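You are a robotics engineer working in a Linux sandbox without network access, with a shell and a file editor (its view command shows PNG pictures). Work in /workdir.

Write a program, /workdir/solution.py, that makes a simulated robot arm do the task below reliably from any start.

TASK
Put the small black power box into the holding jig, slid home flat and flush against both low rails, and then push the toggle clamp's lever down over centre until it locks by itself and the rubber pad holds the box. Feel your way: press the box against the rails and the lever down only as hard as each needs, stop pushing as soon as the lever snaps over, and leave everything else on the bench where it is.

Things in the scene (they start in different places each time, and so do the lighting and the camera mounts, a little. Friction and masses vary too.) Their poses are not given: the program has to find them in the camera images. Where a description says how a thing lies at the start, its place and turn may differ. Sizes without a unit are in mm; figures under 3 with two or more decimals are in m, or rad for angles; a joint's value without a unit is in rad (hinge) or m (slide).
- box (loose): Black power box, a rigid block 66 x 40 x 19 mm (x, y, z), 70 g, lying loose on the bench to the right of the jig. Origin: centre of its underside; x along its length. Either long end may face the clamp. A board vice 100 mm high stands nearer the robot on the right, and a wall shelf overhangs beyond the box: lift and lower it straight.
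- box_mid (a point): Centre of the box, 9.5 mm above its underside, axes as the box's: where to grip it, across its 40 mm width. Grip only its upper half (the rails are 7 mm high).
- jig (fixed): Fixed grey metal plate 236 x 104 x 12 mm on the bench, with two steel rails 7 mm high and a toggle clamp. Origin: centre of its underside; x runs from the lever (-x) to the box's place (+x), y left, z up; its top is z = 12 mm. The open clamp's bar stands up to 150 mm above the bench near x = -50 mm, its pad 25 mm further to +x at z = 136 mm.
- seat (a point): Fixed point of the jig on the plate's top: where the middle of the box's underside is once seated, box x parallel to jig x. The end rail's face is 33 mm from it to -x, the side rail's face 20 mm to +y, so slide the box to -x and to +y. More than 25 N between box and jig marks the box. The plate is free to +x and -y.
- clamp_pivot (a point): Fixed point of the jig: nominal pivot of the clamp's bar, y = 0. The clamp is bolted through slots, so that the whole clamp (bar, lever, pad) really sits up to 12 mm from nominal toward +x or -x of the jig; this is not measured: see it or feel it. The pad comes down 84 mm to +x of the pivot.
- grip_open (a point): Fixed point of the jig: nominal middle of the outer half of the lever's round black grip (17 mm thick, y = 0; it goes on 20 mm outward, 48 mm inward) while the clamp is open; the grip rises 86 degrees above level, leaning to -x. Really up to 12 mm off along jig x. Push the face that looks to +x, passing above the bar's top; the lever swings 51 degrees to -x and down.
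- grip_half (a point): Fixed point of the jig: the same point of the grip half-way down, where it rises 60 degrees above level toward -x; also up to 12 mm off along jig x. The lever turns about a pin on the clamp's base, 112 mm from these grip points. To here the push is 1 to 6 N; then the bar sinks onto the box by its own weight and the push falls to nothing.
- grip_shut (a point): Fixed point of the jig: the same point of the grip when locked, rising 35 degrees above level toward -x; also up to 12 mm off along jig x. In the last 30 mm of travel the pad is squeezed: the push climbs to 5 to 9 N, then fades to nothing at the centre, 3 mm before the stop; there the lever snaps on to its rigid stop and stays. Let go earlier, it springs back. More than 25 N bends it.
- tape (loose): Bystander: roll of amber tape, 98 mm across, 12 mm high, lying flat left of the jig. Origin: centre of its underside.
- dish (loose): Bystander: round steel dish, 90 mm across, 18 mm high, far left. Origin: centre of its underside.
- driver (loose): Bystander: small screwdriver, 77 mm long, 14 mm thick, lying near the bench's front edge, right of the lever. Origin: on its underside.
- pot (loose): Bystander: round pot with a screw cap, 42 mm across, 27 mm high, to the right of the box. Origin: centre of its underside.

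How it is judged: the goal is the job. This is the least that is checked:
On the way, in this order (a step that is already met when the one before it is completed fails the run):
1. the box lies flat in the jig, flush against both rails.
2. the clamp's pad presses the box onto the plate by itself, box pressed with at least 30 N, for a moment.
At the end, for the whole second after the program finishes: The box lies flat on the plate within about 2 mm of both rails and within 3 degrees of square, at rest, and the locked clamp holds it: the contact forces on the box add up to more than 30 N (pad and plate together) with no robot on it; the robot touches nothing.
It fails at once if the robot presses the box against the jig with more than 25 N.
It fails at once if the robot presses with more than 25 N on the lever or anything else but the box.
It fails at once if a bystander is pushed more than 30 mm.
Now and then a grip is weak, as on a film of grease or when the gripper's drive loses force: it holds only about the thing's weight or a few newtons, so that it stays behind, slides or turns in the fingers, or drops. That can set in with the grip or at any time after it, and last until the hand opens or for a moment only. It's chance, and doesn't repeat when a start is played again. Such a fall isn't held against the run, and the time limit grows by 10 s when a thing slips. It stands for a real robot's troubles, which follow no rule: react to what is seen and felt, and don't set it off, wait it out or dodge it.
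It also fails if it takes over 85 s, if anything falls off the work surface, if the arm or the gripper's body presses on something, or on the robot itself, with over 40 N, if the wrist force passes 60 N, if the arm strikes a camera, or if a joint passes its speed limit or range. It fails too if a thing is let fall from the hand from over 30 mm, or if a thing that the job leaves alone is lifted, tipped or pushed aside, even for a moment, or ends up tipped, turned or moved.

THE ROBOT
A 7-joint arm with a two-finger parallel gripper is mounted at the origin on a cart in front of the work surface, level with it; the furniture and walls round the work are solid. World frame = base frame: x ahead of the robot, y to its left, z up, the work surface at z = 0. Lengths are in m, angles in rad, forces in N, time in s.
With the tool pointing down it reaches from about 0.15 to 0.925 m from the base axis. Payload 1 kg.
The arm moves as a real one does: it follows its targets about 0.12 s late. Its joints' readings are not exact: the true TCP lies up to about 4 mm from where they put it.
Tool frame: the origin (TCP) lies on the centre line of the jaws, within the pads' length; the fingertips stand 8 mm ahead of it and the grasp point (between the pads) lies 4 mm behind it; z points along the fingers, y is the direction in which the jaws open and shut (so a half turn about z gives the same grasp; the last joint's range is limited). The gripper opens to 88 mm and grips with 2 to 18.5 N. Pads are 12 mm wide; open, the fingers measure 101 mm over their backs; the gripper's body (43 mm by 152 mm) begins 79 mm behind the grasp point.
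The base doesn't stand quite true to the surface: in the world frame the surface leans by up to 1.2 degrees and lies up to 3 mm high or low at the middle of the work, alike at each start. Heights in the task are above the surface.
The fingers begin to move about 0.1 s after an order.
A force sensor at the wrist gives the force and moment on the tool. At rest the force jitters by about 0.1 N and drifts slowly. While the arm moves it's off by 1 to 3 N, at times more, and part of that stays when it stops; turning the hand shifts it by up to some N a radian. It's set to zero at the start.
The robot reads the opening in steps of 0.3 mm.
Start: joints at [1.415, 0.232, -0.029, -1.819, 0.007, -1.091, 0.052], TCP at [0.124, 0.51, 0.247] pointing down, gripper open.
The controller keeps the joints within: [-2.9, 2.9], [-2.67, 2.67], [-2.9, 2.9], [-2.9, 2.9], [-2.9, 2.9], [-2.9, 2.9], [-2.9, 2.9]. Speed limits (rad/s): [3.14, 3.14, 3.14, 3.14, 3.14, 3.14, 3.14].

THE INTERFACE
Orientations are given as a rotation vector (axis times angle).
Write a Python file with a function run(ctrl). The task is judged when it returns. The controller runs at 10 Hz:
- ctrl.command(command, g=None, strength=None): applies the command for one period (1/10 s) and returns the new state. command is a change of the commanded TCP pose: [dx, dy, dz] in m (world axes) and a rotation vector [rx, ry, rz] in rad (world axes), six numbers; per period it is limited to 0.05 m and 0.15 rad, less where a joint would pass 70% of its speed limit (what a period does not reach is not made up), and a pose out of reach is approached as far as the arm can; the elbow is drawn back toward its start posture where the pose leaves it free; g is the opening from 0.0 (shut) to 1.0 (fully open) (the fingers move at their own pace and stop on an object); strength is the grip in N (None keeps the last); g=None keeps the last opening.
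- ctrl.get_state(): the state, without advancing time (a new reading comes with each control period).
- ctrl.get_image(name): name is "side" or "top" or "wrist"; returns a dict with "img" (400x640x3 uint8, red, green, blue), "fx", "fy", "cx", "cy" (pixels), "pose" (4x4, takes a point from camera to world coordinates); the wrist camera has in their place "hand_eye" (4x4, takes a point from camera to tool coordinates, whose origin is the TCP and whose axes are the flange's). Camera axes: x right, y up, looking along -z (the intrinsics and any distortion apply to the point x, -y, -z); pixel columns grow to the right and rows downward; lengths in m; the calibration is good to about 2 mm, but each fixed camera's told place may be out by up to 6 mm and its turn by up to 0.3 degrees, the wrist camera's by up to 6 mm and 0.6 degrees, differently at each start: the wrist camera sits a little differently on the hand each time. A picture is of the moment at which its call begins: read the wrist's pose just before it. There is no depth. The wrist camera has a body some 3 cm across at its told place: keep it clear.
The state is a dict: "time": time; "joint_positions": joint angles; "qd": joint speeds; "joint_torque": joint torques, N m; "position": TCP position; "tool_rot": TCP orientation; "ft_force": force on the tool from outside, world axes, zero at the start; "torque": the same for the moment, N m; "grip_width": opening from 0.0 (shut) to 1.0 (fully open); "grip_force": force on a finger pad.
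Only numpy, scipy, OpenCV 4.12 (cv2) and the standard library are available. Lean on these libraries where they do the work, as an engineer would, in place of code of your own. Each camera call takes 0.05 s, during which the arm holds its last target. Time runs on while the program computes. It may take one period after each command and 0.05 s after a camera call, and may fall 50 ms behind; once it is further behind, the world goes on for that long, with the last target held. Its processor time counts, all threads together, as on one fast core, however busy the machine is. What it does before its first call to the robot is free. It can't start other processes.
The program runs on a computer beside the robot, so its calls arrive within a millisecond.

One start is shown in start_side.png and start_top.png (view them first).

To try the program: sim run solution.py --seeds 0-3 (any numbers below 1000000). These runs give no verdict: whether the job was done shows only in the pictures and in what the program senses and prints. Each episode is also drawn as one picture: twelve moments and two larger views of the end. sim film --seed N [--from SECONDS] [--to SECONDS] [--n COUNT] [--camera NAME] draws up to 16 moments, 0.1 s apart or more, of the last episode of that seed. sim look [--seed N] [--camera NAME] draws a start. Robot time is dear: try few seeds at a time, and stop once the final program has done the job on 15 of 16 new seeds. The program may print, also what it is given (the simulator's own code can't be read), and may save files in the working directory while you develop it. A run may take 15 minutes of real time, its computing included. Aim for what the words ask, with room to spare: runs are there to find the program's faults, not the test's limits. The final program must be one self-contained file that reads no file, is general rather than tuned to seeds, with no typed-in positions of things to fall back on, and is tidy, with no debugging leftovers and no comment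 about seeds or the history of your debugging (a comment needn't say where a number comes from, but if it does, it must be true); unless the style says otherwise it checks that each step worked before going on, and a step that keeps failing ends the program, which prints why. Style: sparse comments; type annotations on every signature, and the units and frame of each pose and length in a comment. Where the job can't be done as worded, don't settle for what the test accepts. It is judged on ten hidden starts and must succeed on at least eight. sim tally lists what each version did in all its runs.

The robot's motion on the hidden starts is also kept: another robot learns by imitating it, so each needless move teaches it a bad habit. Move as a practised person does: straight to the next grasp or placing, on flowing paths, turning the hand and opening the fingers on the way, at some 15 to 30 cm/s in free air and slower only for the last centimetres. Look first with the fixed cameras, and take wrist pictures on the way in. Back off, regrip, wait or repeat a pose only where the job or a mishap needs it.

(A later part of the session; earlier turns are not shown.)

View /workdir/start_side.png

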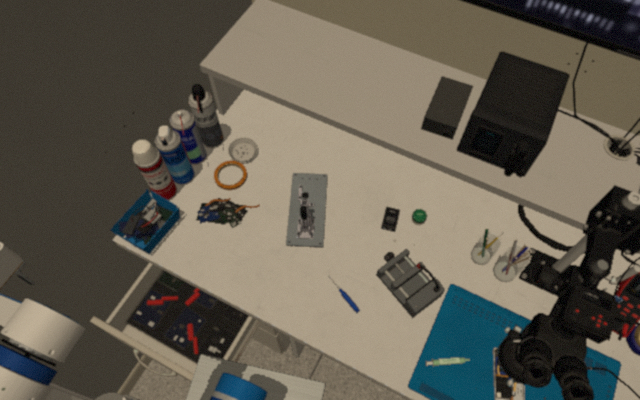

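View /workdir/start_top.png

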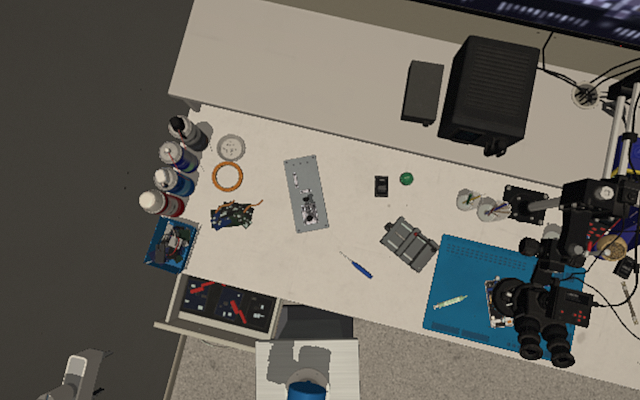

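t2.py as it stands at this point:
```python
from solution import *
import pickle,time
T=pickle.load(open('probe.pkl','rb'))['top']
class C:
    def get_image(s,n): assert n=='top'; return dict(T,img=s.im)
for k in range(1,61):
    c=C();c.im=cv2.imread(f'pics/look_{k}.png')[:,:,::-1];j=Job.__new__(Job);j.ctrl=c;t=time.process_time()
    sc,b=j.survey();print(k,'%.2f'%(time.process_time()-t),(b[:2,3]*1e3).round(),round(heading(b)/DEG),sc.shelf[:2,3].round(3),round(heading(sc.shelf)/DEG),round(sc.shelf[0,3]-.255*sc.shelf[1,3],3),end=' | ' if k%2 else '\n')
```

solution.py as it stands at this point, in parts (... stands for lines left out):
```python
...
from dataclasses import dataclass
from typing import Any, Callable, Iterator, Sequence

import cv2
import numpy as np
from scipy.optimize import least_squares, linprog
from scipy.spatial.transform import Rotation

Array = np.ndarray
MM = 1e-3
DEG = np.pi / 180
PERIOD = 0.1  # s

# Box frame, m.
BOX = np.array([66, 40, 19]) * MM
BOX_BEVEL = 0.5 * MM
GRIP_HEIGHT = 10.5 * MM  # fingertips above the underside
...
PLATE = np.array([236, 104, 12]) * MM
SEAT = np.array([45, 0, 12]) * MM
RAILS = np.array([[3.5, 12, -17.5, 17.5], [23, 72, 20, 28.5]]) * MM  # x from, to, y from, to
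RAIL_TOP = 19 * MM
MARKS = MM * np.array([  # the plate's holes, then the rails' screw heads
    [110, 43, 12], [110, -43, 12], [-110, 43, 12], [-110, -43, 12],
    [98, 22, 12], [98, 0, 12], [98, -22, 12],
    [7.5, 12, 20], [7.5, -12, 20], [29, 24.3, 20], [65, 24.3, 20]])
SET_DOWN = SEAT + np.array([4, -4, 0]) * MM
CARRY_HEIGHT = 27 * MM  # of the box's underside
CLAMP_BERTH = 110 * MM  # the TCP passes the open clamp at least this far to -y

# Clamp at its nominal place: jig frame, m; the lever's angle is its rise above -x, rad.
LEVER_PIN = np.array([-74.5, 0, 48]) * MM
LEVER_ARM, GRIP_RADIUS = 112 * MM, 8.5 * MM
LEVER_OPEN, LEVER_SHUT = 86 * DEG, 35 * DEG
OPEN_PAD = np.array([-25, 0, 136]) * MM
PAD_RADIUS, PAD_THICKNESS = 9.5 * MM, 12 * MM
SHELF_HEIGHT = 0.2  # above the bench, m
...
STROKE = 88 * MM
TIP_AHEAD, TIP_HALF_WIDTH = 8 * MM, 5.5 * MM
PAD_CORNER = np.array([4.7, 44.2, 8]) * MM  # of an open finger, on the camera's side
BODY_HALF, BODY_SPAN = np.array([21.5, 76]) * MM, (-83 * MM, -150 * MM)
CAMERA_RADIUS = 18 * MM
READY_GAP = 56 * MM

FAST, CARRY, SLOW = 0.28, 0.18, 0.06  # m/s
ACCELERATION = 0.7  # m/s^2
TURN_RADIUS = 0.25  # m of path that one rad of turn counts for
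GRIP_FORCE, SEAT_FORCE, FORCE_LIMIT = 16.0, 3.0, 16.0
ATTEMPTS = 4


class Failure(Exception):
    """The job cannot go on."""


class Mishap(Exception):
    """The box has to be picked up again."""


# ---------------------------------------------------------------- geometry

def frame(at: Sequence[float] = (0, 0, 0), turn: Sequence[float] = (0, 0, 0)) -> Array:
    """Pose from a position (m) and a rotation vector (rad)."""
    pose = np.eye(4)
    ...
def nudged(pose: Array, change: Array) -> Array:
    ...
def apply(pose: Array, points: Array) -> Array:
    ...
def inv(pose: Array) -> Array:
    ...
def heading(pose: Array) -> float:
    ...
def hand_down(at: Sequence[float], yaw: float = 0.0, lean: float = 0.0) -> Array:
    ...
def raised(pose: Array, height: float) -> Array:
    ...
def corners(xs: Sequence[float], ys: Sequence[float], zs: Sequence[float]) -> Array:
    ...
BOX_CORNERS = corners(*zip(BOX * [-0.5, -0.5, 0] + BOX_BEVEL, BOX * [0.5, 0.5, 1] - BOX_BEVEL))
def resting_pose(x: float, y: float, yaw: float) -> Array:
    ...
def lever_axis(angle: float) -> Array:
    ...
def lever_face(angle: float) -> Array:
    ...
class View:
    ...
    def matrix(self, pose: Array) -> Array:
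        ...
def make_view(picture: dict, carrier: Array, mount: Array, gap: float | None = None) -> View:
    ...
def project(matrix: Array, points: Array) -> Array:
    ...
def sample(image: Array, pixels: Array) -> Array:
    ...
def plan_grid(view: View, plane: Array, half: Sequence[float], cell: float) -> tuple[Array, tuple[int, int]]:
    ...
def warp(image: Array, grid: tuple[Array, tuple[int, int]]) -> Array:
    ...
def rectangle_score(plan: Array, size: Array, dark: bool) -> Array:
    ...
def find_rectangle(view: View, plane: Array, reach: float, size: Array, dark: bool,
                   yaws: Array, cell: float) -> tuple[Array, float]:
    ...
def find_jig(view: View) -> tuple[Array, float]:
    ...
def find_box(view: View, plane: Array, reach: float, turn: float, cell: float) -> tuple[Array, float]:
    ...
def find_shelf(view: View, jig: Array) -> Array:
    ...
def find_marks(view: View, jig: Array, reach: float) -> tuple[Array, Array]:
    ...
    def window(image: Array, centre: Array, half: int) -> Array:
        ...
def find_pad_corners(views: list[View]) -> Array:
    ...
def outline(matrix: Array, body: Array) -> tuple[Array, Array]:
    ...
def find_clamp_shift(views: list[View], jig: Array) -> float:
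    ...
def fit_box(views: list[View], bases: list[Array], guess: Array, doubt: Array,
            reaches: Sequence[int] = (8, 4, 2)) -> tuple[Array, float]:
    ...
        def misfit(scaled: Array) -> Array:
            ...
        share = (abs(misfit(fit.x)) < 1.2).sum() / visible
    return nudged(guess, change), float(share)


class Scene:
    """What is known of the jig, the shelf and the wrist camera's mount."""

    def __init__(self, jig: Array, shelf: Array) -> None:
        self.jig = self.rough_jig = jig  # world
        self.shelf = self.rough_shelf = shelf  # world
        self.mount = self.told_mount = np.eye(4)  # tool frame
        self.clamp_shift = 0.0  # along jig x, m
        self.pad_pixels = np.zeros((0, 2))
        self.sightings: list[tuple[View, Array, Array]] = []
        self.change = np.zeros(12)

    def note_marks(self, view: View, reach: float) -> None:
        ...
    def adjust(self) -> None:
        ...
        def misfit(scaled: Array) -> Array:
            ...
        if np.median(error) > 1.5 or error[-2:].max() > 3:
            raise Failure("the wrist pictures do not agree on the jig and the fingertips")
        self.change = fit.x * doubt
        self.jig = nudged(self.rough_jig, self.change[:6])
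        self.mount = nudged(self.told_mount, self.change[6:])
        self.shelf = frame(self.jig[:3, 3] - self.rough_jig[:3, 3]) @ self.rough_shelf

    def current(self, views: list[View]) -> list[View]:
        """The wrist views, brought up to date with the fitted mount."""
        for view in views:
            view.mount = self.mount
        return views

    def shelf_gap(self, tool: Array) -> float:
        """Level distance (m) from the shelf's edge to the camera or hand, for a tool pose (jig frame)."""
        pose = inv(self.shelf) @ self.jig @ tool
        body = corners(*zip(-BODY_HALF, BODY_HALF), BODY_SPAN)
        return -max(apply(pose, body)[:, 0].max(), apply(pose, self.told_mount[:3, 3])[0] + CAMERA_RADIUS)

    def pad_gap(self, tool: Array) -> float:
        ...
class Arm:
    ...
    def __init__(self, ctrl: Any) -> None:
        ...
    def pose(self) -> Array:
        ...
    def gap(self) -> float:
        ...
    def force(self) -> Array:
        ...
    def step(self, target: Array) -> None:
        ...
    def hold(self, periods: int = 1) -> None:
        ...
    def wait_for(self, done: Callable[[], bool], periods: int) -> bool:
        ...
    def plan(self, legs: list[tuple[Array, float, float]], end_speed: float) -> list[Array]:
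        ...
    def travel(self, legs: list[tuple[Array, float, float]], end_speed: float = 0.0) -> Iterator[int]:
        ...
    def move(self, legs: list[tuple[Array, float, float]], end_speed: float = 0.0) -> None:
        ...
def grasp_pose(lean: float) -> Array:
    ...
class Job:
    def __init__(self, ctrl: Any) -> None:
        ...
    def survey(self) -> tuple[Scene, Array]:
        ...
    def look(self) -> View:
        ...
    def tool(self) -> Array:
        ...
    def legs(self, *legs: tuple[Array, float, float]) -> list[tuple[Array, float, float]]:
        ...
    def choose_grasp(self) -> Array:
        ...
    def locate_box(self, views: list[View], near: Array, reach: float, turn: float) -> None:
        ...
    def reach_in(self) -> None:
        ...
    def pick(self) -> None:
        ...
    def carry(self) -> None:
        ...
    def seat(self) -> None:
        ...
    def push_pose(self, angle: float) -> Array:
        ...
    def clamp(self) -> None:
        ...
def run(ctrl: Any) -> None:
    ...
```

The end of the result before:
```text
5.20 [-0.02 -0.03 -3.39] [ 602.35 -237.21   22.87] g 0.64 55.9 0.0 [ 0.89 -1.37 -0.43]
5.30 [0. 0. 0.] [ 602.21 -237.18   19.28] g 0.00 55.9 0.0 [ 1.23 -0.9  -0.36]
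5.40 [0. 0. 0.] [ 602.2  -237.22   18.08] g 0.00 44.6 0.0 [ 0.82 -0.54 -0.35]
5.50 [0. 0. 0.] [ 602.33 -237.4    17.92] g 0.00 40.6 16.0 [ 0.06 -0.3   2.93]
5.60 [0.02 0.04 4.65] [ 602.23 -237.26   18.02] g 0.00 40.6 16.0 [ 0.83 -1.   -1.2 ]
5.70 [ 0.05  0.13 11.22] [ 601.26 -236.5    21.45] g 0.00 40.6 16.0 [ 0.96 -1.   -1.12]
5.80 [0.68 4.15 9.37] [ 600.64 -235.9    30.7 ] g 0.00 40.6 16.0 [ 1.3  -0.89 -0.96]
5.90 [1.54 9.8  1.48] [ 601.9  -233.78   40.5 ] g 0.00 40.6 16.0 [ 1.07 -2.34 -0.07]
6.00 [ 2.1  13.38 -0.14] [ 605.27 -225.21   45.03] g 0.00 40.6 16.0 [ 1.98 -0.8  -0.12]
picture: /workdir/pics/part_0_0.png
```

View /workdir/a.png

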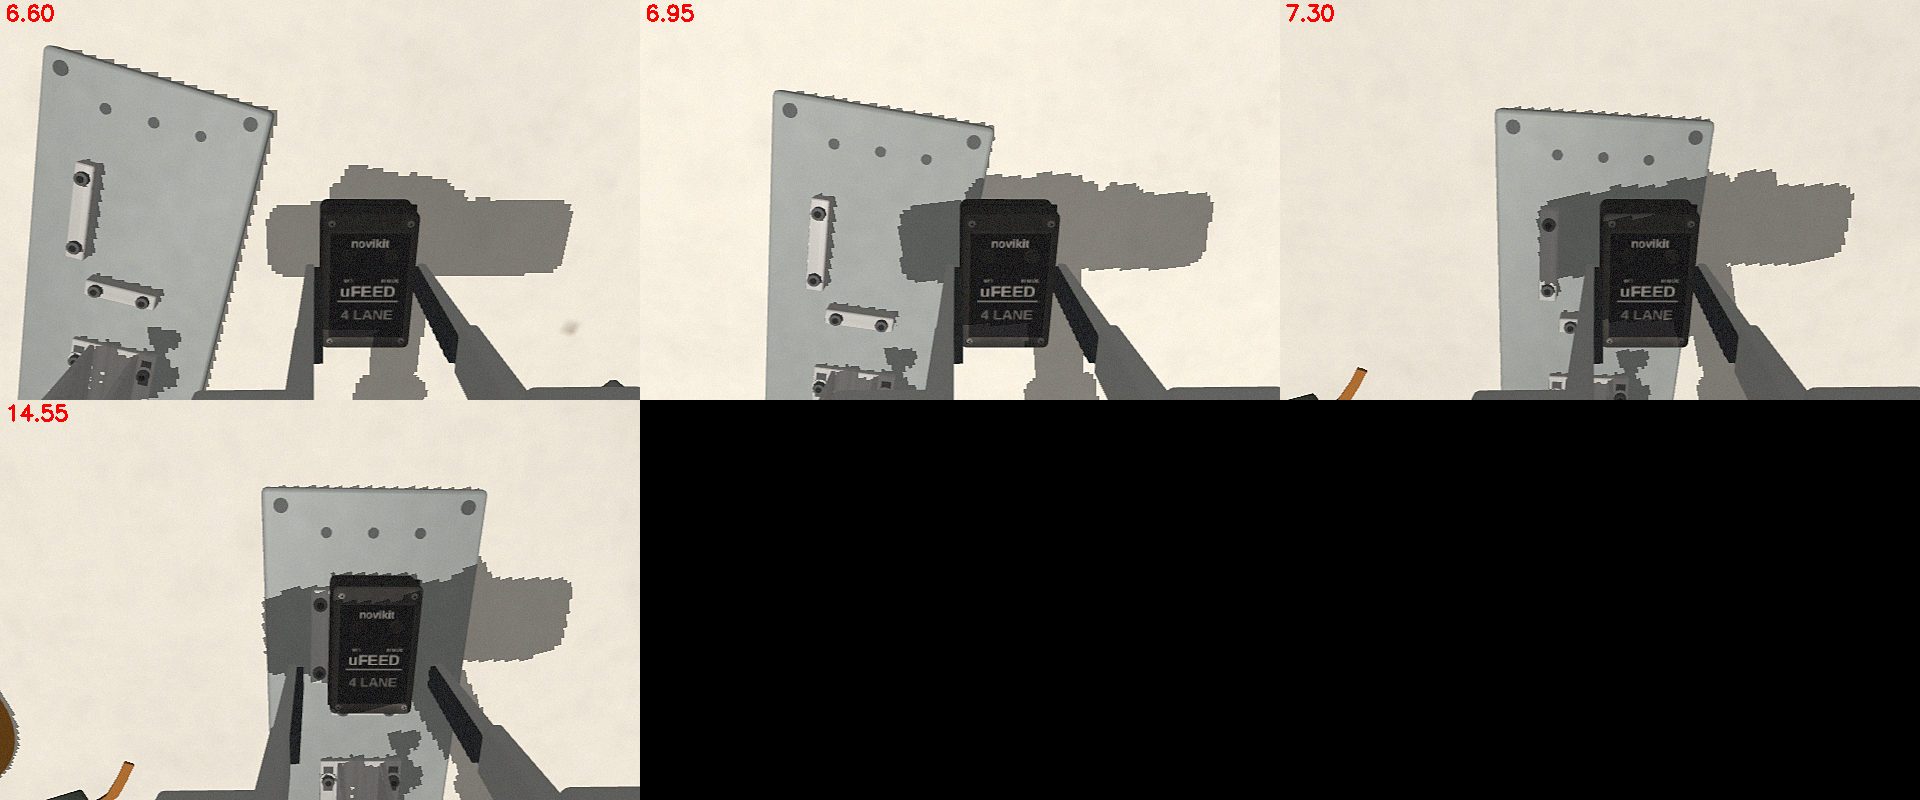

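```bash
cd /workdir; python3 - <<'E'
s=open('solution.py').read()
head=s[:s.index("    def shelf_gap(")]
head=head.replace("""SET_DOWN = SEAT + np.array([4, -4, 0]) * MM
CARRY_HEIGHT = 27 * MM  # of the box's underside
CLAMP_BERTH = 110 * MM  # the TCP passes the open clamp at least this far to -y
""","""SET_DOWN = SEAT + np.array([4, -4, 0]) * MM
CARRY_HEIGHT = 27 * MM  # of the box's underside
""")
head=head.replace("""FAST, CARRY, SLOW = 0.28, 0.18, 0.06  # m/s
ACCELERATION = 0.7  # m/s^2
TURN_RADIUS = 0.25  # m of path that one rad of turn counts for
GRIP_FORCE, SEAT_FORCE, FORCE_LIMIT = 16.0, 3.0, 16.0
ATTEMPTS = 4
""","""FAST, CARRY, SLOW = 0.29, 0.2, 0.06  # m/s
ACCELERATION = 0.7  # m/s^2
TURN_RADIUS = 0.2  # m of path that one rad of turn counts for
STIFFNESS = np.array([1500, 800, 4500])  # of the arm along the jig's axes, N/m
GRIP_FORCE, FORCE_LIMIT = 16.0, 14.0  # N
ATTEMPTS = 5
""")
head=head.replace("""Array = np.ndarray
""","""Array = np.ndarray
Leg = tuple[Array, float, float]  # tool pose to go to, speed (m/s), rounding of its corner (m)
""")
head=head.replace('''    """The box has to be picked up again."""
''','''    """The box has to be gripped again; it should lie near `self.near` (pose, jig frame)."""

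    def __init__(self, why: str, near: Array) -> None:
        super().__init__(why)
        self.near = near
''')
tail='''    def shelf_gap(self, tools: Array) -> float:
        """Least level distance (m) from the shelf's edge to camera or hand over tool poses (jig frame)."""
        depth = (inv(self.shelf) @ self.jig @ tools)[:, 0]
        body = np.c_[corners(*zip(-BODY_HALF, BODY_HALF), BODY_SPAN), np.ones(8)]
        return -max((depth @ body.T).max(), (depth @ self.told_mount[:, 3]).max() + CAMERA_RADIUS)

    def clamp_gap(self, tools: Array) -> float:
        """Least distance (m) from the open clamp to the hand's body over tool poses (jig frame)."""
        front, top = OPEN_PAD[0] + PAD_THICKNESS / 2, OPEN_PAD[2] + PAD_RADIUS
        clamp = corners(front + self.clamp_shift - np.arange(4) * 25 * MM, (-PAD_RADIUS, PAD_RADIUS), [top])
        seen = inv(tools)[:, :2] @ np.c_[clamp, np.ones(len(clamp))].T
        return np.linalg.norm(np.maximum(abs(seen) - BODY_HALF[:, None], 0), axis=1).min()


# ---------------------------------------------------------------- motion

def plan(start: Array, start_speed: float, legs: list[Leg], end_speed: float) -> Array:
    """One tool pose per period along straight legs with rounded corners, in the legs' own frame."""
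    flip = hand_down((0, 0, 0))[:3, :3]
    ends = np.array([start] + [leg[0] for leg in legs])
    knots = np.c_[ends[:, :3, 3], TURN_RADIUS * Rotation.from_matrix(ends[:, :3, :3] @ flip).as_euler("ZYX")]
    lengths = np.linalg.norm(np.diff(knots, axis=0), axis=1) + 1e-9
    t = (1 - np.cos(np.linspace(0, np.pi, 25)[1:, None])) / 2
    points, limits, used = [knots[:1]], [[max(start_speed, 0.01)]], 0.0
    for i, (_, speed, rounding) in enumerate(legs):
        corner, previous = knots[i + 1], points[-1][-1]
        rounding = min(rounding, lengths[i] - used, 0.7 * lengths[i + 1]) if i + 1 < len(legs) else 0.0
        entry = corner + (knots[i] - corner) * rounding / lengths[i]
        points.append(previous + t * (entry - previous))
        limits.append(np.full(len(t), speed))
        if rounding > 0.1 * MM:
            out = corner + (knots[i + 2] - corner) * rounding / lengths[i + 1]
            points.append((1 - t) ** 2 * entry + 2 * t * (1 - t) * corner + t ** 2 * out)
            bend = np.linalg.norm(entry + out - 2 * corner) + 1e-9
            limits.append(np.full(len(t), min(speed, rounding * np.sqrt(2 * ACCELERATION / bend))))
        used = rounding
    path, speeds = np.concatenate(points), np.concatenate(limits)
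    steps = np.linalg.norm(np.diff(path, axis=0), axis=1) + 1e-9
    speeds[-1] = end_speed
    gain = 2 * ACCELERATION * np.r_[0, np.cumsum(steps)]
    squares = np.minimum.accumulate(speeds ** 2 - gain) + gain
    speeds = np.sqrt(abs(np.minimum.accumulate((squares + gain)[::-1])[::-1] - gain))
    times = np.r_[0, np.cumsum(2 * steps / (speeds[1:] + speeds[:-1] + 1e-9))]
    ticks = np.linspace(0, times[-1], max(1, round(times[-1] / PERIOD)) + 1)[1:]
    rows = np.array([np.interp(ticks, times, column) for column in path.T]).T
    poses = np.tile(np.eye(4), (len(rows), 1, 1))
    poses[:, :3, 3] = rows[:, :3]
    poses[:, :3, :3] = Rotation.from_euler("ZYX", rows[:, 3:] / TURN_RADIUS).as_matrix() @ flip
    return poses


class Arm:
    """The robot, with its commanded and measured tool poses in the world frame."""

    def __init__(self, ctrl: Any) -> None:
        self.ctrl = ctrl
        self.state = ctrl.get_state()
        self.target = self.pose
        self.speed = 0.0  # m/s
        self.opening = STROKE  # as ordered, m

    @property
    def pose(self) -> Array:
        return frame(self.state["position"], self.state["tool_rot"])

    @property
    def gap(self) -> float:
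        return self.state["grip_width"] * STROKE

    @property
    def force(self) -> Array:
        return np.asarray(self.state["ft_force"])

    def step(self, target: Array) -> None:
        shift = target[:3, 3] - self.target[:3, 3]
        turn = Rotation.from_matrix(target[:3, :3] @ self.target[:3, :3].T).as_rotvec()
        self.state = self.ctrl.command(np.r_[shift, turn], g=self.opening / STROKE, strength=GRIP_FORCE)
        self.target, self.speed = target, float(np.linalg.norm(shift)) / PERIOD

    def wait_for(self, done: Callable[[], bool], periods: int) -> bool:
        for _ in range(periods):
            if done():
                return True
            self.step(self.target)
        return done()

    def travel(self, base: Array, legs: list[Leg], end_speed: float = 0.0) -> Iterator[int]:
        """Move through free air along legs in the frame `base` (world pose); yields the periods left."""
        poses = base @ plan(inv(base) @ self.target, self.speed, legs, end_speed)
        calm = self.force
        for i, pose in enumerate(poses):
            self.step(pose)
            if np.linalg.norm(self.force - calm) > FORCE_LIMIT:
                self.step(poses[max(i - 3, 0)])
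                raise Failure("the hand met something on its way")
            yield len(poses) - 1 - i

    def move(self, base: Array, legs: list[Leg], end_speed: float = 0.0) -> None:
        for _ in self.travel(base, legs, end_speed):
            pass


# ---------------------------------------------------------------- the job

def grasp_pose(lean: float) -> Array:
    """Tool pose in the box frame."""
    tips = (0, 0, GRIP_HEIGHT + TIP_HALF_WIDTH * np.sin(lean))
    return hand_down(tips, lean=lean) @ frame((0, 0, -TIP_AHEAD))


def seat_error(box: Array) -> float:
    """Widest gap (m) along either rail, or rise of a corner, for a box pose (jig frame)."""
    sole = corners(*zip(-BOX[:2] / 2, BOX[:2] / 2), [0])
    return abs(apply(box, sole) - SEAT - sole).max()


class Job:
    def __init__(self, ctrl: Any) -> None:
        self.ctrl = ctrl
        self.arm = Arm(ctrl)
        self.scene, self.box = self.survey()  # where the box last rested, jig frame
        self.grasp = grasp_pose(0)  # the tool in the box frame

    def survey(self) -> tuple[Scene, Array]:
        """Find the jig, the shelf and the box (jig frame) with a fixed camera."""
        mount = np.asarray(self.ctrl.get_image("wrist")["hand_eye"])
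        for name in ("top", "side"):
            picture = self.ctrl.get_image(name)
            view = make_view(picture, np.eye(4), np.asarray(picture["pose"]))
            jig, jig_score = find_jig(view)
            right_of_jig = frame(jig[:3, 3] + [0, -0.24, 0.8 * BOX[2]], (0, 0, heading(jig)))
            box, box_score = find_box(view, right_of_jig, 0.18, 82.5 * DEG, 3 * MM)
            if jig_score > 0.5 and box_score > 0.35:
                box = inv(jig) @ box
                return Scene(jig, find_shelf(view, jig), mount), resting_pose(*box[:2, 3], heading(box))
        raise Failure("the fixed cameras do not show the jig and the box")

    def look(self) -> View:
        self.arm.state = self.ctrl.get_state()
        return make_view(self.ctrl.get_image("wrist"), self.arm.pose, self.scene.mount, self.arm.gap)

    def tool(self) -> Array:
        """The tool's measured pose, jig frame."""
        return inv(self.scene.jig) @ self.arm.pose

    def held_box(self) -> Array:
        """The gripped box's pose, jig frame."""
        return self.tool() @ inv(self.grasp)

    def force(self) -> Array:
        """The force on the tool along the jig's axes, N."""
        return self.arm.force @ self.scene.jig[:3, :3]

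    def holding(self) -> bool:
        return abs(self.arm.gap - BOX[1]) < 3 * MM

    def carry_legs(self, grasp: Array) -> list[Leg]:
        """From the box's place, round the open clamp, to just above the plate (jig frame)."""
        goal = frame(SET_DOWN) @ grasp
        over_goal = raised(goal, CARRY_HEIGHT - SET_DOWN[2])
        lifted = raised(self.box @ grasp, CARRY_HEIGHT - self.box[2, 3])
        corner = over_goal.copy()
        corner[0, 3] -= max(self.scene.clamp_gap(over_goal[None]) - 14 * MM, 0)
        corner[1, 3] = -(BODY_HALF[1] + PAD_RADIUS + 16 * MM)
        to_corner, to_goal = (pose[:2, 3] - lifted[:2, 3] for pose in (corner, over_goal))
        cuts_corner = to_corner[0] > 0 and to_corner[0] * to_goal[1] > to_corner[1] * to_goal[0]
        detour = [(corner, CARRY, 0.03)] if cuts_corner and lifted[1, 3] < -BODY_HALF[1] else []
        return [(lifted, CARRY, 0.012), *detour, (over_goal, CARRY, 0.01), (raised(goal, 2.5 * MM), SLOW, 0)]

    def choose_grasp(self) -> float:
        """Lean the hand as little as keeps it off the shelf and the clamp; returns the room it lacks (m)."""
        least = np.inf
        for lean in np.arange(0, 21, 1.5) * DEG:
            grasp = grasp_pose(lean)
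            start = self.box @ grasp
            if self.scene.shelf_gap(start[None]) < 0 and lean < 19 * DEG:
                continue
            path = np.r_[plan(start, 0, self.carry_legs(grasp), 0), [start, frame(SEAT) @ grasp]]
            lack = max(12 * MM - self.scene.shelf_gap(path), 2 * (8 * MM - self.scene.clamp_gap(path)), 0)
            if lack < least:
                self.grasp, least = grasp, lack
            if lack == 0:
                break
        return least

    def locate_box(self, views: list[View], near: Array, reach: float, turn: float) -> None:
        """Find the resting box within `reach` (m) and `turn` (rad) of a pose (jig frame)."""
        jig = self.scene.jig
        plane = jig @ frame((*near[:2, 3], 0.7 * BOX[2] + resting_pose(*near[:2, 3], 0)[2, 3]), (0, 0, heading(near)))
        rough = inv(jig) @ find_box(views[-1], plane, reach, turn, 3 * MM)[0]
        best, tried = 0.0, []
        for offset in np.array([(0, 0), (0, -7), (0, 7), (7, 0), (-7, 0)]) * MM:
            guess = resting_pose(*(rough[:2, 3] + offset), heading(rough))
            if any(np.allclose(guess[2], row, atol=3 * MM) for row in tried):
                continue
            tried.append(guess[2])
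            tilt = 0.2 * DEG if guess[2, 2] > 0.9999 else 4 * DEG
            doubt = np.array([10 * MM, 10 * MM, 0.5 * MM + tilt * BOX[1] / 2, tilt, tilt, 10 * DEG])
            box, share = fit_box(views, [jig] * len(views), guess, doubt, (14, 7, 4, 2))
            print('DBG box', box[:3, 3] / MM, Rotation.from_matrix(box[:3, :3]).as_euler('ZYX') / DEG, share)
            if share > best:
                self.box, best = box, share
        if best < 0.55:
            raise Failure("the wrist camera does not find the box")

    def reach_in(self) -> None:
        """Swing in over the jig and down toward the box, measuring everything on the way."""
        arm, scene = self.arm, self.scene
        self.choose_grasp()
        grip = self.box @ self.grasp
        x, y, z = grip[:3, 3]
        yaw = 0.7 * heading(grip) + 0.3 * heading(self.tool())
        legs = [(hand_down((np.clip(x - 0.04, -0.1, -0.03), 0.05, 0.24), yaw), FAST, 0.25),
                (raised(grip, max(0.15, 0.24 + 0.35 * y) - z), FAST, 0.06),
                (raised(grip, 0.085), FAST, 0)]
        views, last = [], np.full(3, np.inf)
        for left in arm.travel(scene.jig, legs, end_speed=0.15):
            at = self.tool()[:3, 3]
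            if left > 2 and at[1] < 0.15 and np.linalg.norm(at - last) > 0.055:
                views.append(self.look())
                scene.note_marks(views[-1], 22 * MM)
                last = at
            elif left == 2:
                scene.pad_pixels = find_pad_corners(views)
                scene.adjust()
                arm.opening = READY_GAP
            elif left == 1:
                for view in views:
                    view.mount = scene.mount
                scene.clamp_shift = find_clamp_shift(views, scene.jig)
        print('DBG', len(views), [len(s[1]) for s in scene.sightings], scene.change[:3] / MM, scene.change[3:6] / DEG, scene.change[6:9] / MM, scene.change[9:] / DEG, 'clamp', scene.clamp_shift)
        self.locate_box(views[-2:] + [self.look()], self.box, 15 * MM, 7.5 * DEG)

    def look_again(self, near: Array) -> None:
        """Let go, rise over where the box should lie (jig frame) and find it."""
        self.release()
        here = inv(self.scene.jig) @ self.arm.target
        above = frame((*near[:2, 3], 0.085), (0, 0, heading(near))) @ self.grasp
        legs = [(raised(here, max(0.07 - here[2, 3], 0.01)), CARRY, 0.03), (above, CARRY, 0)]
        views = [self.look() for left in self.arm.travel(self.scene.jig, legs) if left in (0, 2)]
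        self.locate_box(views, near, 50 * MM, 45 * DEG)

    def pick(self) -> None:
        arm = self.arm
        if self.choose_grasp() > 10 * MM:
            raise Failure("no grasp keeps the hand clear of both the shelf and the clamp")
        print('DBG lean', np.degrees(np.arcsin(self.grasp[0, 2])), self.scene.shelf_gap((self.box @ self.grasp)[None]))
        arm.opening = READY_GAP
        arm.move(self.scene.jig, [(self.box @ raised(self.grasp, 0.035), CARRY, 0.015),
                                  (self.box @ raised(self.grasp, 0.012), CARRY, 0),
                                  (self.box @ self.grasp, SLOW, 0)])
        arm.opening = 0.0
        arm.wait_for(lambda: arm.gap < BOX[1] + 1.5 * MM, 10)
        if not self.holding():
            raise Mishap("the fingers did not close on the box", self.box)

    def release(self) -> None:
        self.arm.opening = READY_GAP
        if self.holding():
            self.arm.wait_for(lambda: self.arm.gap > BOX[1] + 6 * MM, 15)

    def carry(self) -> None:
        """Carry the box low to the jig, checking that it stays in the fingers."""
        last_held = self.box
        for left in self.arm.travel(self.scene.jig, self.carry_legs(self.grasp), end_speed=0.02):
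            if not self.holding():
                raise Mishap("the box slipped out of the fingers", last_held)
            last_held = self.held_box()
            if left in (3, 7):
                view = self.look()
                self.scene.note_marks(view, 4 * MM)
                doubt = np.array([5 * MM, 0.5 * MM, 3 * MM, 0.3 * DEG, 5 * DEG, 0.5 * DEG])
                slip, share = fit_box([view], [view.carrier @ inv(self.grasp)], np.eye(4), doubt, (12, 5, 2))
                print('DBG held', slip[:3, 3] / MM, Rotation.from_matrix(slip[:3, :3]).as_rotvec() / DEG, share)
                if share < 0.45 or abs(slip[2, 0]) > np.sin(8 * DEG) or slip[0, 3] < -3 * MM:
                    raise Mishap("the box does not sit in the fingers as gripped", last_held)
                if np.linalg.norm(slip[:3, 3]) > 1.5 * MM:
                    self.grasp = frame(slip[:3, 3] * [-1, 0, -1]) @ self.grasp
            elif left == 2:
                self.scene.adjust()

    def press(self, wanted: Array, calm: Array, short: Array) -> Array:
        """One period of pressing toward the seat's corner; returns the forces felt (N).

        `wanted` (N) and `short` (m, how far before the seat to stop; negative is beyond it) are for
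        the end rail, the side rail and the plate. `calm` is the force read without contact.
        """
        inward = np.array([-1, 1, -1])
        felt = -inward * (self.force() - calm)
        to_go = inward * (SEAT - self.held_box()[:3, 3]) - short
        advance = np.minimum(0.5 * (wanted - felt) / STIFFNESS, 0.5 * to_go)
        advance = np.clip(advance, -MM, np.array([1.2, 1.5, 0.6]) * MM)
        self.arm.step(frame(self.scene.jig[:3, :3] @ (inward * advance)) @ self.arm.target)
        if not self.holding():
            raise Mishap("the box slipped out of the fingers", self.held_box())
        felt = -inward * (self.force() - calm)
        print('DBG press', (self.held_box()[:3, 3] - SEAT) / MM, felt)
        if np.linalg.norm(felt) > FORCE_LIMIT:
            raise Mishap("the box jammed on its way home", self.held_box())
        return felt

    def seat(self) -> None:
        """Feel for the plate, slide to the end rail and along it to the side rail, then let go."""
        arm, calm = self.arm, self.force()
        beyond = -2.5 * MM  # a weak grip slides instead of pressing: go no further than this
        stages = ((2, (3.0, 3.0, 5.0), (2.5 * MM, 2.5 * MM, beyond), 1.0),
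                  (0, (4.0, 3.0, 1.5), (beyond, 1.5 * MM, beyond), 2.5),
                  (1, (2.0, 4.5, 1.5), (beyond, beyond, beyond), 3.0))
        for axis, wanted, short, enough in stages:
            for tick in range(25):
                before = self.held_box()[axis, 3]
                firmer = np.eye(3)[axis] * max(tick - 12, 0) * 0.3
                felt = self.press(wanted + firmer, calm, np.array(short))
                to_go = (self.held_box()[axis, 3] - SEAT[axis]) * (-1 if axis == 1 else 1)
                stopped = axis == 2 or (abs(self.held_box()[axis, 3] - before) < 0.08 * MM and to_go < 1.5 * MM)
                if (felt[axis] > enough and stopped) or to_go < 0.8 * beyond:
                    break
        arm.opening = READY_GAP
        arm.step(frame(0.6 * (arm.pose - arm.target)[:3, 3]) @ arm.target)
        self.release()

    def check_seated(self) -> None:
        """Start to rise from the box, and see that it lies home."""
        self.arm.move(self.scene.jig, [(raised(self.tool(), 0.04), CARRY, 0)], end_speed=CARRY)
        doubt = np.array([5 * MM, 5 * MM, 0.3 * MM, 0.3 * DEG, 0.3 * DEG, 5 * DEG])
        box, share = fit_box([self.look()], [self.scene.jig], frame(SEAT), doubt)
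        print('DBG seated', (box[:3, 3] - SEAT) / MM, heading(box) / DEG, share, seat_error(box) / MM)
        if share < 0.6 or seat_error(box) > 1.5 * MM:
            raise Mishap("the box does not lie flush against the rails", frame(SEAT))

    def load_jig(self) -> None:
        self.reach_in()
        for attempt in range(1, ATTEMPTS + 1):
            try:
                self.pick()
                self.carry()
                self.seat()
                self.check_seated()
                return
            except Mishap as mishap:
                print(f"attempt {attempt}: {mishap}")
                if attempt < ATTEMPTS:
                    self.look_again(mishap.near)
        raise Failure("the box could not be seated")

    def push_pose(self, angle: float) -> Array:
        """Tool pose (jig frame) in which the shut fingertips touch the lever standing at `angle`."""
        contact = LEVER_PIN + LEVER_ARM * lever_axis(angle) + GRIP_RADIUS * lever_face(angle)
        return hand_down(contact + [self.scene.clamp_shift + TIP_HALF_WIDTH, 0, TIP_AHEAD])

    def push_lever(self, angle: float) -> float | None:
        """Follow the lever's arc from `angle` until it snaps; returns the angle reached if it did."""
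        calm, peak, last = self.force(), 0.0, 0.0
        while angle > LEVER_SHUT - 4 * DEG:
            angle -= np.interp(angle / DEG, (40, 45, 56, 84, 90), (0.6, 1.1, 3.2, 3.2, 2.2)) * DEG
            self.arm.step(self.scene.jig @ self.push_pose(angle))
            force = self.force() - calm
            push = force @ lever_face(angle)
            reached = angle + (self.tool() - self.push_pose(angle))[:3, 3] @ lever_face(angle) / LEVER_ARM
            print('DBG lever %.1f %.1f %.1f' % (angle / DEG, reached / DEG, push), force)
            if np.linalg.norm(force) > FORCE_LIMIT:
                break
            if reached < 50 * DEG:
                peak = max(peak, push)
            faded = push < 0.4 * peak and (push < 0.6 or push > last - 0.3)
            if peak > 2.5 and faded and reached < LEVER_SHUT + 7 * DEG:
                return reached
            last = push
        return None

    def close_clamp(self) -> None:
        arm, jig = self.arm, self.scene.jig
        angle = LEVER_OPEN + 4 * DEG
        start, here = self.push_pose(angle), inv(jig) @ arm.target
        arm.opening = 0.0
        arm.move(jig, [(raised(here, start[2, 3] + 8 * MM - here[2, 3]), FAST, 0.05), (start, FAST, 0)], 0.045)
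        for attempt in range(1, 4):
            reached = self.push_lever(angle)
            # An unlocked lever springs back and follows the fingers as they leave.
            calm, angle = self.force(), LEVER_SHUT + 22 * DEG
            legs = [(self.push_pose(LEVER_SHUT + 11 * DEG), SLOW, 0.005), (self.push_pose(angle), CARRY, 0)]
            followed = max([(self.force() - calm) @ lever_face(angle) for _ in arm.travel(jig, legs)])
            print('DBG followed', followed)
            if reached is not None and followed < 2.5:
                print("done: the box is seated and the clamp is locked")
                return
            print(f"push {attempt}: the lever did not lock")
        raise Failure("the clamp does not lock")


def run(ctrl: Any) -> None:
    cv2.setNumThreads(1)
    try:
        job = Job(ctrl)
        job.load_jig()
        job.close_clamp()
    except Failure as why:
        print(f"stopped: {why}")
'''
head=head.replace("def __init__(self, jig: Array, shelf: Array) -> None:","def __init__(self, jig: Array, shelf: Array, mount: Array) -> None:").replace("self.told_mount = np.eye(4)  # tool","self.told_mount = mount  # tool")
i=head.index("    def current(");head=head[:i]
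open('solution.py','w').write(head+tail)
h=open('harness.txt').read()
h=h.replace("r.pics[0][2]","r.pics[1][2]").replace("    try: _run(r)\n","    try:\n        _run(r); print('T',r.get_state()['time']); post()\n")
h+='''
JOB=[]
_init=Job.__init__
def _i(s,c): JOB.append(s); _init(s,c)
Job.__init__=_i
def post():
    j=JOB[0];a=j.arm;jig=j.scene.jig
    if j.tool()[0,3]>-0.1: return
    a.opening=.088
    a.move(jig,[(raised(j.tool(),.03),.2,.02),(hand_down((.02,0,.16)),.25,.02),(hand_down((.02,0,.115)),.2,0)]);a.wait_for(lambda:False,2)
    v=j.look()
    b,sh=fit_box([v],[jig],frame(SEAT),np.array([5*MM,5*MM,.3*MM,.3*DEG,.3*DEG,5*DEG]))
    print('POST box',(b[:3,3]-SEAT)/MM,heading(b)/DEG,sh)
    p=hand_down((-.005,-.042,.023))
    if TOUCH and j.scene.shelf_gap(p[None])>.012:
        a.opening=0
        a.move(jig,[(raised(p,.09),.2,.01),(raised(p,.002),.1,0)]);a.wait_for(lambda:False,3);c=j.force()
        for i in range(30):
            a.step(raised(a.target,-.0004))
            if (j.force()-c)[2]>2: break
        print('POST tip height at touch',j.tool()[2,3]/MM-20)
TOUCH=True
'''
open('harness.txt','w').write(h)
E
cat > t2.py <<'E'
from solution import *
import pickle,time
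D=pickle.load(open('probe.pkl','rb'));T=D['top']
class C:
    def get_image(s,n): return D['wrist'] if n=='wrist' else dict(T,img=s.im)
for k in range(1,61):
    c=C();c.im=cv2.imread(f'pics/look_{k}.png')[:,:,::-1];j=Job.__new__(Job);j.ctrl=c
    j.scene,j.box=j.survey();o=[]
    for sh in(-12,0,12):
        j.scene.clamp_shift=sh*MM;t=time.process_time();l=j.choose_grasp();t=time.process_time()-t
        p=plan(j.box@j.grasp,0,j.carry_legs(j.grasp),0)
        o.append('lean %4.1f lack %4.1f shelf %3.0f clamp %3.0f n%d'%(np.degrees(np.arcsin(j.grasp[0,2])),l*1e3,j.scene.shelf_gap(p)*1e3,j.scene.clamp_gap(p)*1e3,len(j.carry_legs(j.grasp))))
    print(k,(j.box[:2,3]*1e3).round(),' | '.join(o),'%.3f'%t)
E
python3 t2.py
```

```text
1 [-204. -179.] lean  0.0 lack  0.0 shelf  29 clamp  16 n4 | lean  0.0 lack  0.0 shelf  21 clamp  16 n4 | lean  1.5 lack  0.0 shelf  13 clamp  14 n4 0.003
2 [ -75. -130.] lean  0.0 lack  0.0 shelf  21 clamp  15 n4 | lean  0.0 lack  0.0 shelf  13 clamp  17 n4 | lean  9.0 lack  0.0 shelf  12 clamp  11 n4 0.029
3 [-132. -149.] lean  3.0 lack  0.0 shelf  13 clamp  15 n4 | lean  6.0 lack  0.0 shelf  13 clamp  14 n4 | lean 10.5 lack  2.9 shelf   9 clamp  11 n4 0.021
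4 [ -43. -165.] lean  0.0 lack  0.0 shelf  16 clamp  20 n4 | lean  0.0 lack  0.0 shelf  15 clamp  18 n4 | lean  7.5 lack  0.0 shelf  13 clamp  13 n4 0.009
5 [ -72. -165.] lean  9.0 lack  0.0 shelf  16 clamp  18 n4 | lean  9.0 lack  0.0 shelf  16 clamp  14 n4 | lean 10.5 lack  1.7 shelf  10 clamp  12 n4 0.020
6 [ -68. -235.] lean  0.0 lack  0.0 shelf  23 clamp  21 n4 | lean  0.0 lack  0.0 shelf  23 clamp  19 n4 | lean  0.0 lack  0.0 shelf  23 clamp  16 n4 0.002
7 [ -29. -192.] lean  0.0 lack  0.0 shelf  46 clamp  12 n3 | lean  0.0 lack  0.0 shelf  46 clamp  19 n4 | lean  0.0 lack  0.0 shelf  46 clamp  16 n4 0.002
8 [ -94. -114.] lean  0.0 lack  0.0 shelf  39 clamp  15 n4 | lean  0.0 lack  0.0 shelf  31 clamp  14 n4 | lean  0.0 lack  0.0 shelf  23 clamp  14 n4 0.002
9 [-103. -228.] lean 12.0 lack  0.0 shelf  13 clamp  16 n4 | lean 16.5 lack  5.3 shelf   9 clamp  10 n4 | lean 13.5 lack 14.7 shelf   1 clamp   5 n4 0.027
10 [ 109. -126.] lean 18.0 lack  0.0 shelf  13 clamp  18 n3 | lean 15.0 lack  2.7 shelf   9 clamp  13 n3 | lean 12.0 lack  7.9 shelf   5 clamp   8 n3 0.017
11 [ -62. -124.] lean  0.0 lack  0.0 shelf  55 clamp  15 n4 | lean  0.0 lack  0.0 shelf  55 clamp  15 n4 | lean  0.0 lack  0.0 shelf  55 clamp  14 n4 0.002
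12 [  28. -128.] lean  0.0 lack  0.0 shelf  37 clamp  54 n3 | lean  0.0 lack  0.0 shelf  37 clamp  42 n3 | lean  0.0 lack  0.0 shelf  37 clamp  30 n3 0.002
13 [ -25. -130.] lean  0.0 lack  0.0 shelf  24 clamp  17 n4 | lean  0.0 lack  0.0 shelf  24 clamp  17 n4 | lean  0.0 lack  0.0 shelf  24 clamp  15 n4 0.002
14 [  34. -130.] lean  1.5 lack  0.0 shelf  14 clamp  41 n3 | lean  1.5 lack  0.0 shelf  14 clamp  30 n3 | lean  1.5 lack  0.0 shelf  14 clamp  20 n3 0.004
15 [ -14. -169.] lean  0.0 lack  0.0 shelf  23 clamp  15 n3 | lean  0.0 lack  0.0 shelf  23 clamp  18 n4 | lean  0.0 lack  0.0 shelf  23 clamp  15 n4 0.002
16 [  70. -104.] lean 15.0 lack  0.0 shelf  13 clamp  25 n3 | lean 15.0 lack  0.0 shelf  13 clamp  13 n3 | lean 12.0 lack  7.9 shelf   5 clamp   8 n3 0.012
17 [ -76. -111.] lean  1.5 lack  0.0 shelf  14 clamp  14 n4 | lean  1.5 lack  0.0 shelf  14 clamp  13 n4 | lean  1.5 lack  0.0 shelf  13 clamp  13 n4 0.004
18 [  20. -162.] lean  0.0 lack  0.0 shelf  57 clamp  37 n3 | lean  0.0 lack  0.0 shelf  57 clamp  25 n3 | lean  0.0 lack  0.0 shelf  57 clamp  14 n3 0.001
19 [   5. -144.] lean  7.5 lack  0.0 shelf  17 clamp  19 n4 | lean  6.0 lack  0.0 shelf  13 clamp  16 n4 | lean  6.0 lack  0.0 shelf  13 clamp  14 n4 0.009
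20 [ -21. -213.] lean  3.0 lack  0.0 shelf  15 clamp  19 n3 | lean  4.5 lack  0.0 shelf  13 clamp  17 n4 | lean 10.5 lack  3.2 shelf   9 clamp  12 n4 0.022
21 [  38. -127.] lean  0.0 lack  0.0 shelf  13 clamp  53 n3 | lean  0.0 lack  0.0 shelf  13 clamp  41 n3 | lean  0.0 lack  0.0 shelf  13 clamp  30 n3 0.001
22 [  -9. -219.] lean  4.5 lack  0.0 shelf  12 clamp  21 n3 | lean  9.0 lack  0.0 shelf  13 clamp  16 n4 | lean 10.5 lack  7.5 shelf   4 clamp  12 n4 0.022
23 [  68. -117.] lean 13.5 lack  0.0 shelf  15 clamp  28 n3 | lean 13.5 lack  0.0 shelf  15 clamp  17 n3 | lean 10.5 lack  4.7 shelf   7 clamp  12 n3 0.014
24 [ -42. -188.] lean  4.5 lack  0.0 shelf  13 clamp  19 n4 | lean  6.0 lack  0.0 shelf  13 clamp  16 n4 | lean 10.5 lack  3.2 shelf   9 clamp  12 n4 0.020
25 [  12. -211.] lean  4.5 lack  0.0 shelf  15 clamp  27 n3 | lean  4.5 lack  0.0 shelf  15 clamp  15 n3 | lean  7.5 lack  0.0 shelf  12 clamp  15 n4 0.010
26 [ -85. -188.] lean  1.5 lack  0.0 shelf  13 clamp  19 n4 | lean  7.5 lack  0.0 shelf  12 clamp  15 n4 | lean 10.5 lack  6.4 shelf   6 clamp  12 n4 0.022
27 [ -59. -181.] lean  0.0 lack  0.0 shelf  36 clamp  19 n4 | lean  0.0 lack  0.0 shelf  36 clamp  19 n4 | lean  0.0 lack  0.0 shelf  36 clamp  16 n4 0.002
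28 [ 146. -112.] lean 19.5 lack  0.0 shelf  15 clamp  14 n3 | lean 16.5 lack  5.5 shelf   7 clamp  10 n3 | lean 15.0 lack 16.0 shelf   2 clamp   2 n3 0.007
29 [ -32. -289.] lean  0.0 lack  0.0 shelf  26 clamp  26 n3 | lean  0.0 lack  0.0 shelf  26 clamp  14 n3 | lean  0.0 lack  0.0 shelf  26 clamp  16 n4 0.002
30 [ -59. -174.] lean  0.0 lack  0.0 shelf  16 clamp  19 n4 | lean  0.0 lack  0.0 shelf  15 clamp  19 n4 | lean  6.0 lack  0.0 shelf  12 clamp  14 n4 0.008
31 [ -17. -225.] lean  0.0 lack  0.0 shelf  17 clamp  37 n3 | lean  0.0 lack  0.0 shelf  17 clamp  25 n3 | lean  0.0 lack  0.0 shelf  14 clamp  17 n4 0.002
32 [  47. -267.] lean  9.0 lack  0.0 shelf  13 clamp  39 n3 | lean  9.0 lack  0.0 shelf  13 clamp  27 n3 | lean  9.0 lack  0.0 shelf  13 clamp  15 n3 0.006
33 [  47. -146.] lean 13.5 lack  0.0 shelf  14 clamp  28 n3 | lean 13.5 lack  0.0 shelf  14 clamp  17 n3 | lean 10.5 lack  6.6 shelf   5 clamp  12 n4 0.015
34 [-136. -147.] lean  0.0 lack  0.0 shelf  17 clamp  15 n4 | lean  0.0 lack  0.0 shelf  17 clamp  16 n4 | lean  0.0 lack  0.0 shelf  17 clamp  14 n4 0.001
35 [-158. -121.] lean  0.0 lack  0.0 shelf  14 clamp  14 n4 | lean  7.5 lack  0.0 shelf  13 clamp  13 n4 | lean 10.5 lack  5.5 shelf   6 clamp  11 n4 0.021
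36 [-111. -115.] lean  0.0 lack  0.0 shelf  18 clamp  14 n4 | lean  0.0 lack  0.0 shelf  18 clamp  15 n4 | lean  0.0 lack  0.0 shelf  18 clamp  14 n4 0.002
37 [ -15. -319.] lean  4.5 lack  0.0 shelf  13 clamp  31 n3 | lean  4.5 lack  0.0 shelf  13 clamp  19 n3 | lean  4.5 lack  0.0 shelf  13 clamp  16 n4 0.006
38 [  16. -251.] lean 16.5 lack  0.0 shelf  16 clamp  17 n4 | lean 15.0 lack  0.1 shelf  12 clamp  13 n4 | lean 12.0 lack  8.5 shelf   4 clamp   8 n4 0.010
39 [ -81. -204.] lean  7.5 lack  0.0 shelf  14 clamp  18 n4 | lean  7.5 lack  0.0 shelf  14 clamp  15 n4 | lean 10.5 lack  1.2 shelf  11 clamp  12 n4 0.030
40 [  40. -146.] lean  0.0 lack  0.0 shelf  46 clamp  55 n3 | lean  0.0 lack  0.0 shelf  46 clamp  43 n3 | lean  0.0 lack  0.0 shelf  46 clamp  31 n3 0.002
41 [  60. -311.] lean  9.0 lack  0.0 shelf  14 clamp  39 n3 | lean  9.0 lack  0.0 shelf  14 clamp  27 n3 | lean  9.0 lack  0.0 shelf  14 clamp  15 n3 0.007
42 [ -43. -263.] lean  0.0 lack  0.0 shelf  15 clamp  35 n3 | lean  0.0 lack  0.0 shelf  15 clamp  19 n4 | lean  0.0 lack  0.0 shelf  15 clamp  17 n4 0.002
43 [ -54. -128.] lean  0.0 lack  0.0 shelf  42 clamp  16 n4 | lean  0.0 lack  0.0 shelf  33 clamp  17 n4 | lean  0.0 lack  0.0 shelf  25 clamp  14 n4 0.001
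44 [ -59. -254.] lean  0.0 lack  0.0 shelf  16 clamp  21 n3 | lean  0.0 lack  0.0 shelf  16 clamp  19 n4 | lean  3.0 lack  0.0 shelf  13 clamp  15 n4 0.006
45 [  17. -127.] lean  0.0 lack  0.0 shelf  14 clamp  31 n3 | lean  0.0 lack  0.0 shelf  14 clamp  20 n3 | lean  1.5 lack  0.0 shelf  12 clamp  16 n4 0.003
46 [ -50. -124.] lean  6.0 lack  0.0 shelf  13 clamp  16 n4 | lean 13.5 lack  0.0 shelf  13 clamp  12 n4 | lean 12.0 lack  7.9 shelf   4 clamp   8 n4 0.022
47 [  26. -205.] lean  3.0 lack  0.0 shelf  14 clamp  36 n3 | lean  3.0 lack  0.0 shelf  14 clamp  24 n3 | lean  3.0 lack  0.0 shelf  14 clamp  12 n3 0.004
48 [-133. -114.] lean  0.0 lack  0.0 shelf  21 clamp  16 n4 | lean  0.0 lack  0.0 shelf  18 clamp  15 n4 | lean  3.0 lack  0.0 shelf  13 clamp  14 n4 0.005
49 [  13. -144.] lean  0.0 lack  0.0 shelf  27 clamp  29 n3 | lean  0.0 lack  0.0 shelf  27 clamp  17 n3 | lean  0.0 lack  0.0 shelf  18 clamp  16 n4 0.003
50 [ -92. -329.] lean 13.5 lack  0.0 shelf  14 clamp  16 n4 | lean 13.5 lack  0.0 shelf  14 clamp  15 n4 | lean 12.0 lack  7.9 shelf   7 clamp   8 n4 0.016
51 [ -24. -153.] lean  1.5 lack  0.0 shelf  14 clamp  19 n4 | lean  1.5 lack  0.0 shelf  14 clamp  17 n4 | lean  1.5 lack  0.0 shelf  14 clamp  15 n4 0.005
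52 [  31. -239.] lean  3.0 lack  0.0 shelf  12 clamp  31 n3 | lean  3.0 lack  0.0 shelf  12 clamp  19 n3 | lean  7.5 lack  0.0 shelf  24 clamp  15 n4 0.010
53 [-171. -153.] lean 19.5 lack 15.4 shelf  -3 clamp  13 n4 | lean 19.5 lack 18.9 shelf  -7 clamp   3 n4 | lean 19.5 lack 18.9 shelf  -7 clamp   0 n4 0.030
54 [-198. -218.] lean  0.0 lack  0.0 shelf  14 clamp  18 n4 | lean  0.0 lack  0.0 shelf  14 clamp  17 n4 | lean  6.0 lack  0.0 shelf  13 clamp  13 n4 0.008
55 [   3. -177.] lean  0.0 lack  0.0 shelf  31 clamp  29 n3 | lean  0.0 lack  0.0 shelf  31 clamp  17 n3 | lean  0.0 lack  0.0 shelf  31 clamp  17 n4 0.002
56 [ -80. -141.] lean 19.5 lack 13.4 shelf  -1 clamp  14 n4 | lean 19.5 lack 17.1 shelf  -5 clamp   3 n4 | lean 19.5 lack 17.1 shelf  -5 clamp   0 n4 0.026
57 [  34. -148.] lean  6.0 lack  0.0 shelf  15 clamp  40 n3 | lean  6.0 lack  0.0 shelf  15 clamp  29 n3 | lean  6.0 lack  0.0 shelf  15 clamp  17 n4 0.007
58 [  -5. -130.] lean  0.0 lack  0.0 shelf  30 clamp  13 n3 | lean  0.0 lack  0.0 shelf  30 clamp  18 n4 | lean  0.0 lack  0.0 shelf  30 clamp  15 n4 0.002
59 [  36. -190.] lean 12.0 lack  0.0 shelf  13 clamp  27 n3 | lean 12.0 lack  0.0 shelf  13 clamp  16 n3 | lean 10.5 lack  2.7 shelf   9 clamp  12 n4 0.014
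60 [ -44. -180.] lean  0.0 lack  0.0 shelf  49 clamp  21 n4 | lean  0.0 lack  0.0 shelf  41 clamp  18 n4 | lean  0.0 lack  0.0 shelf  32 clamp  15 n4 0.001
```

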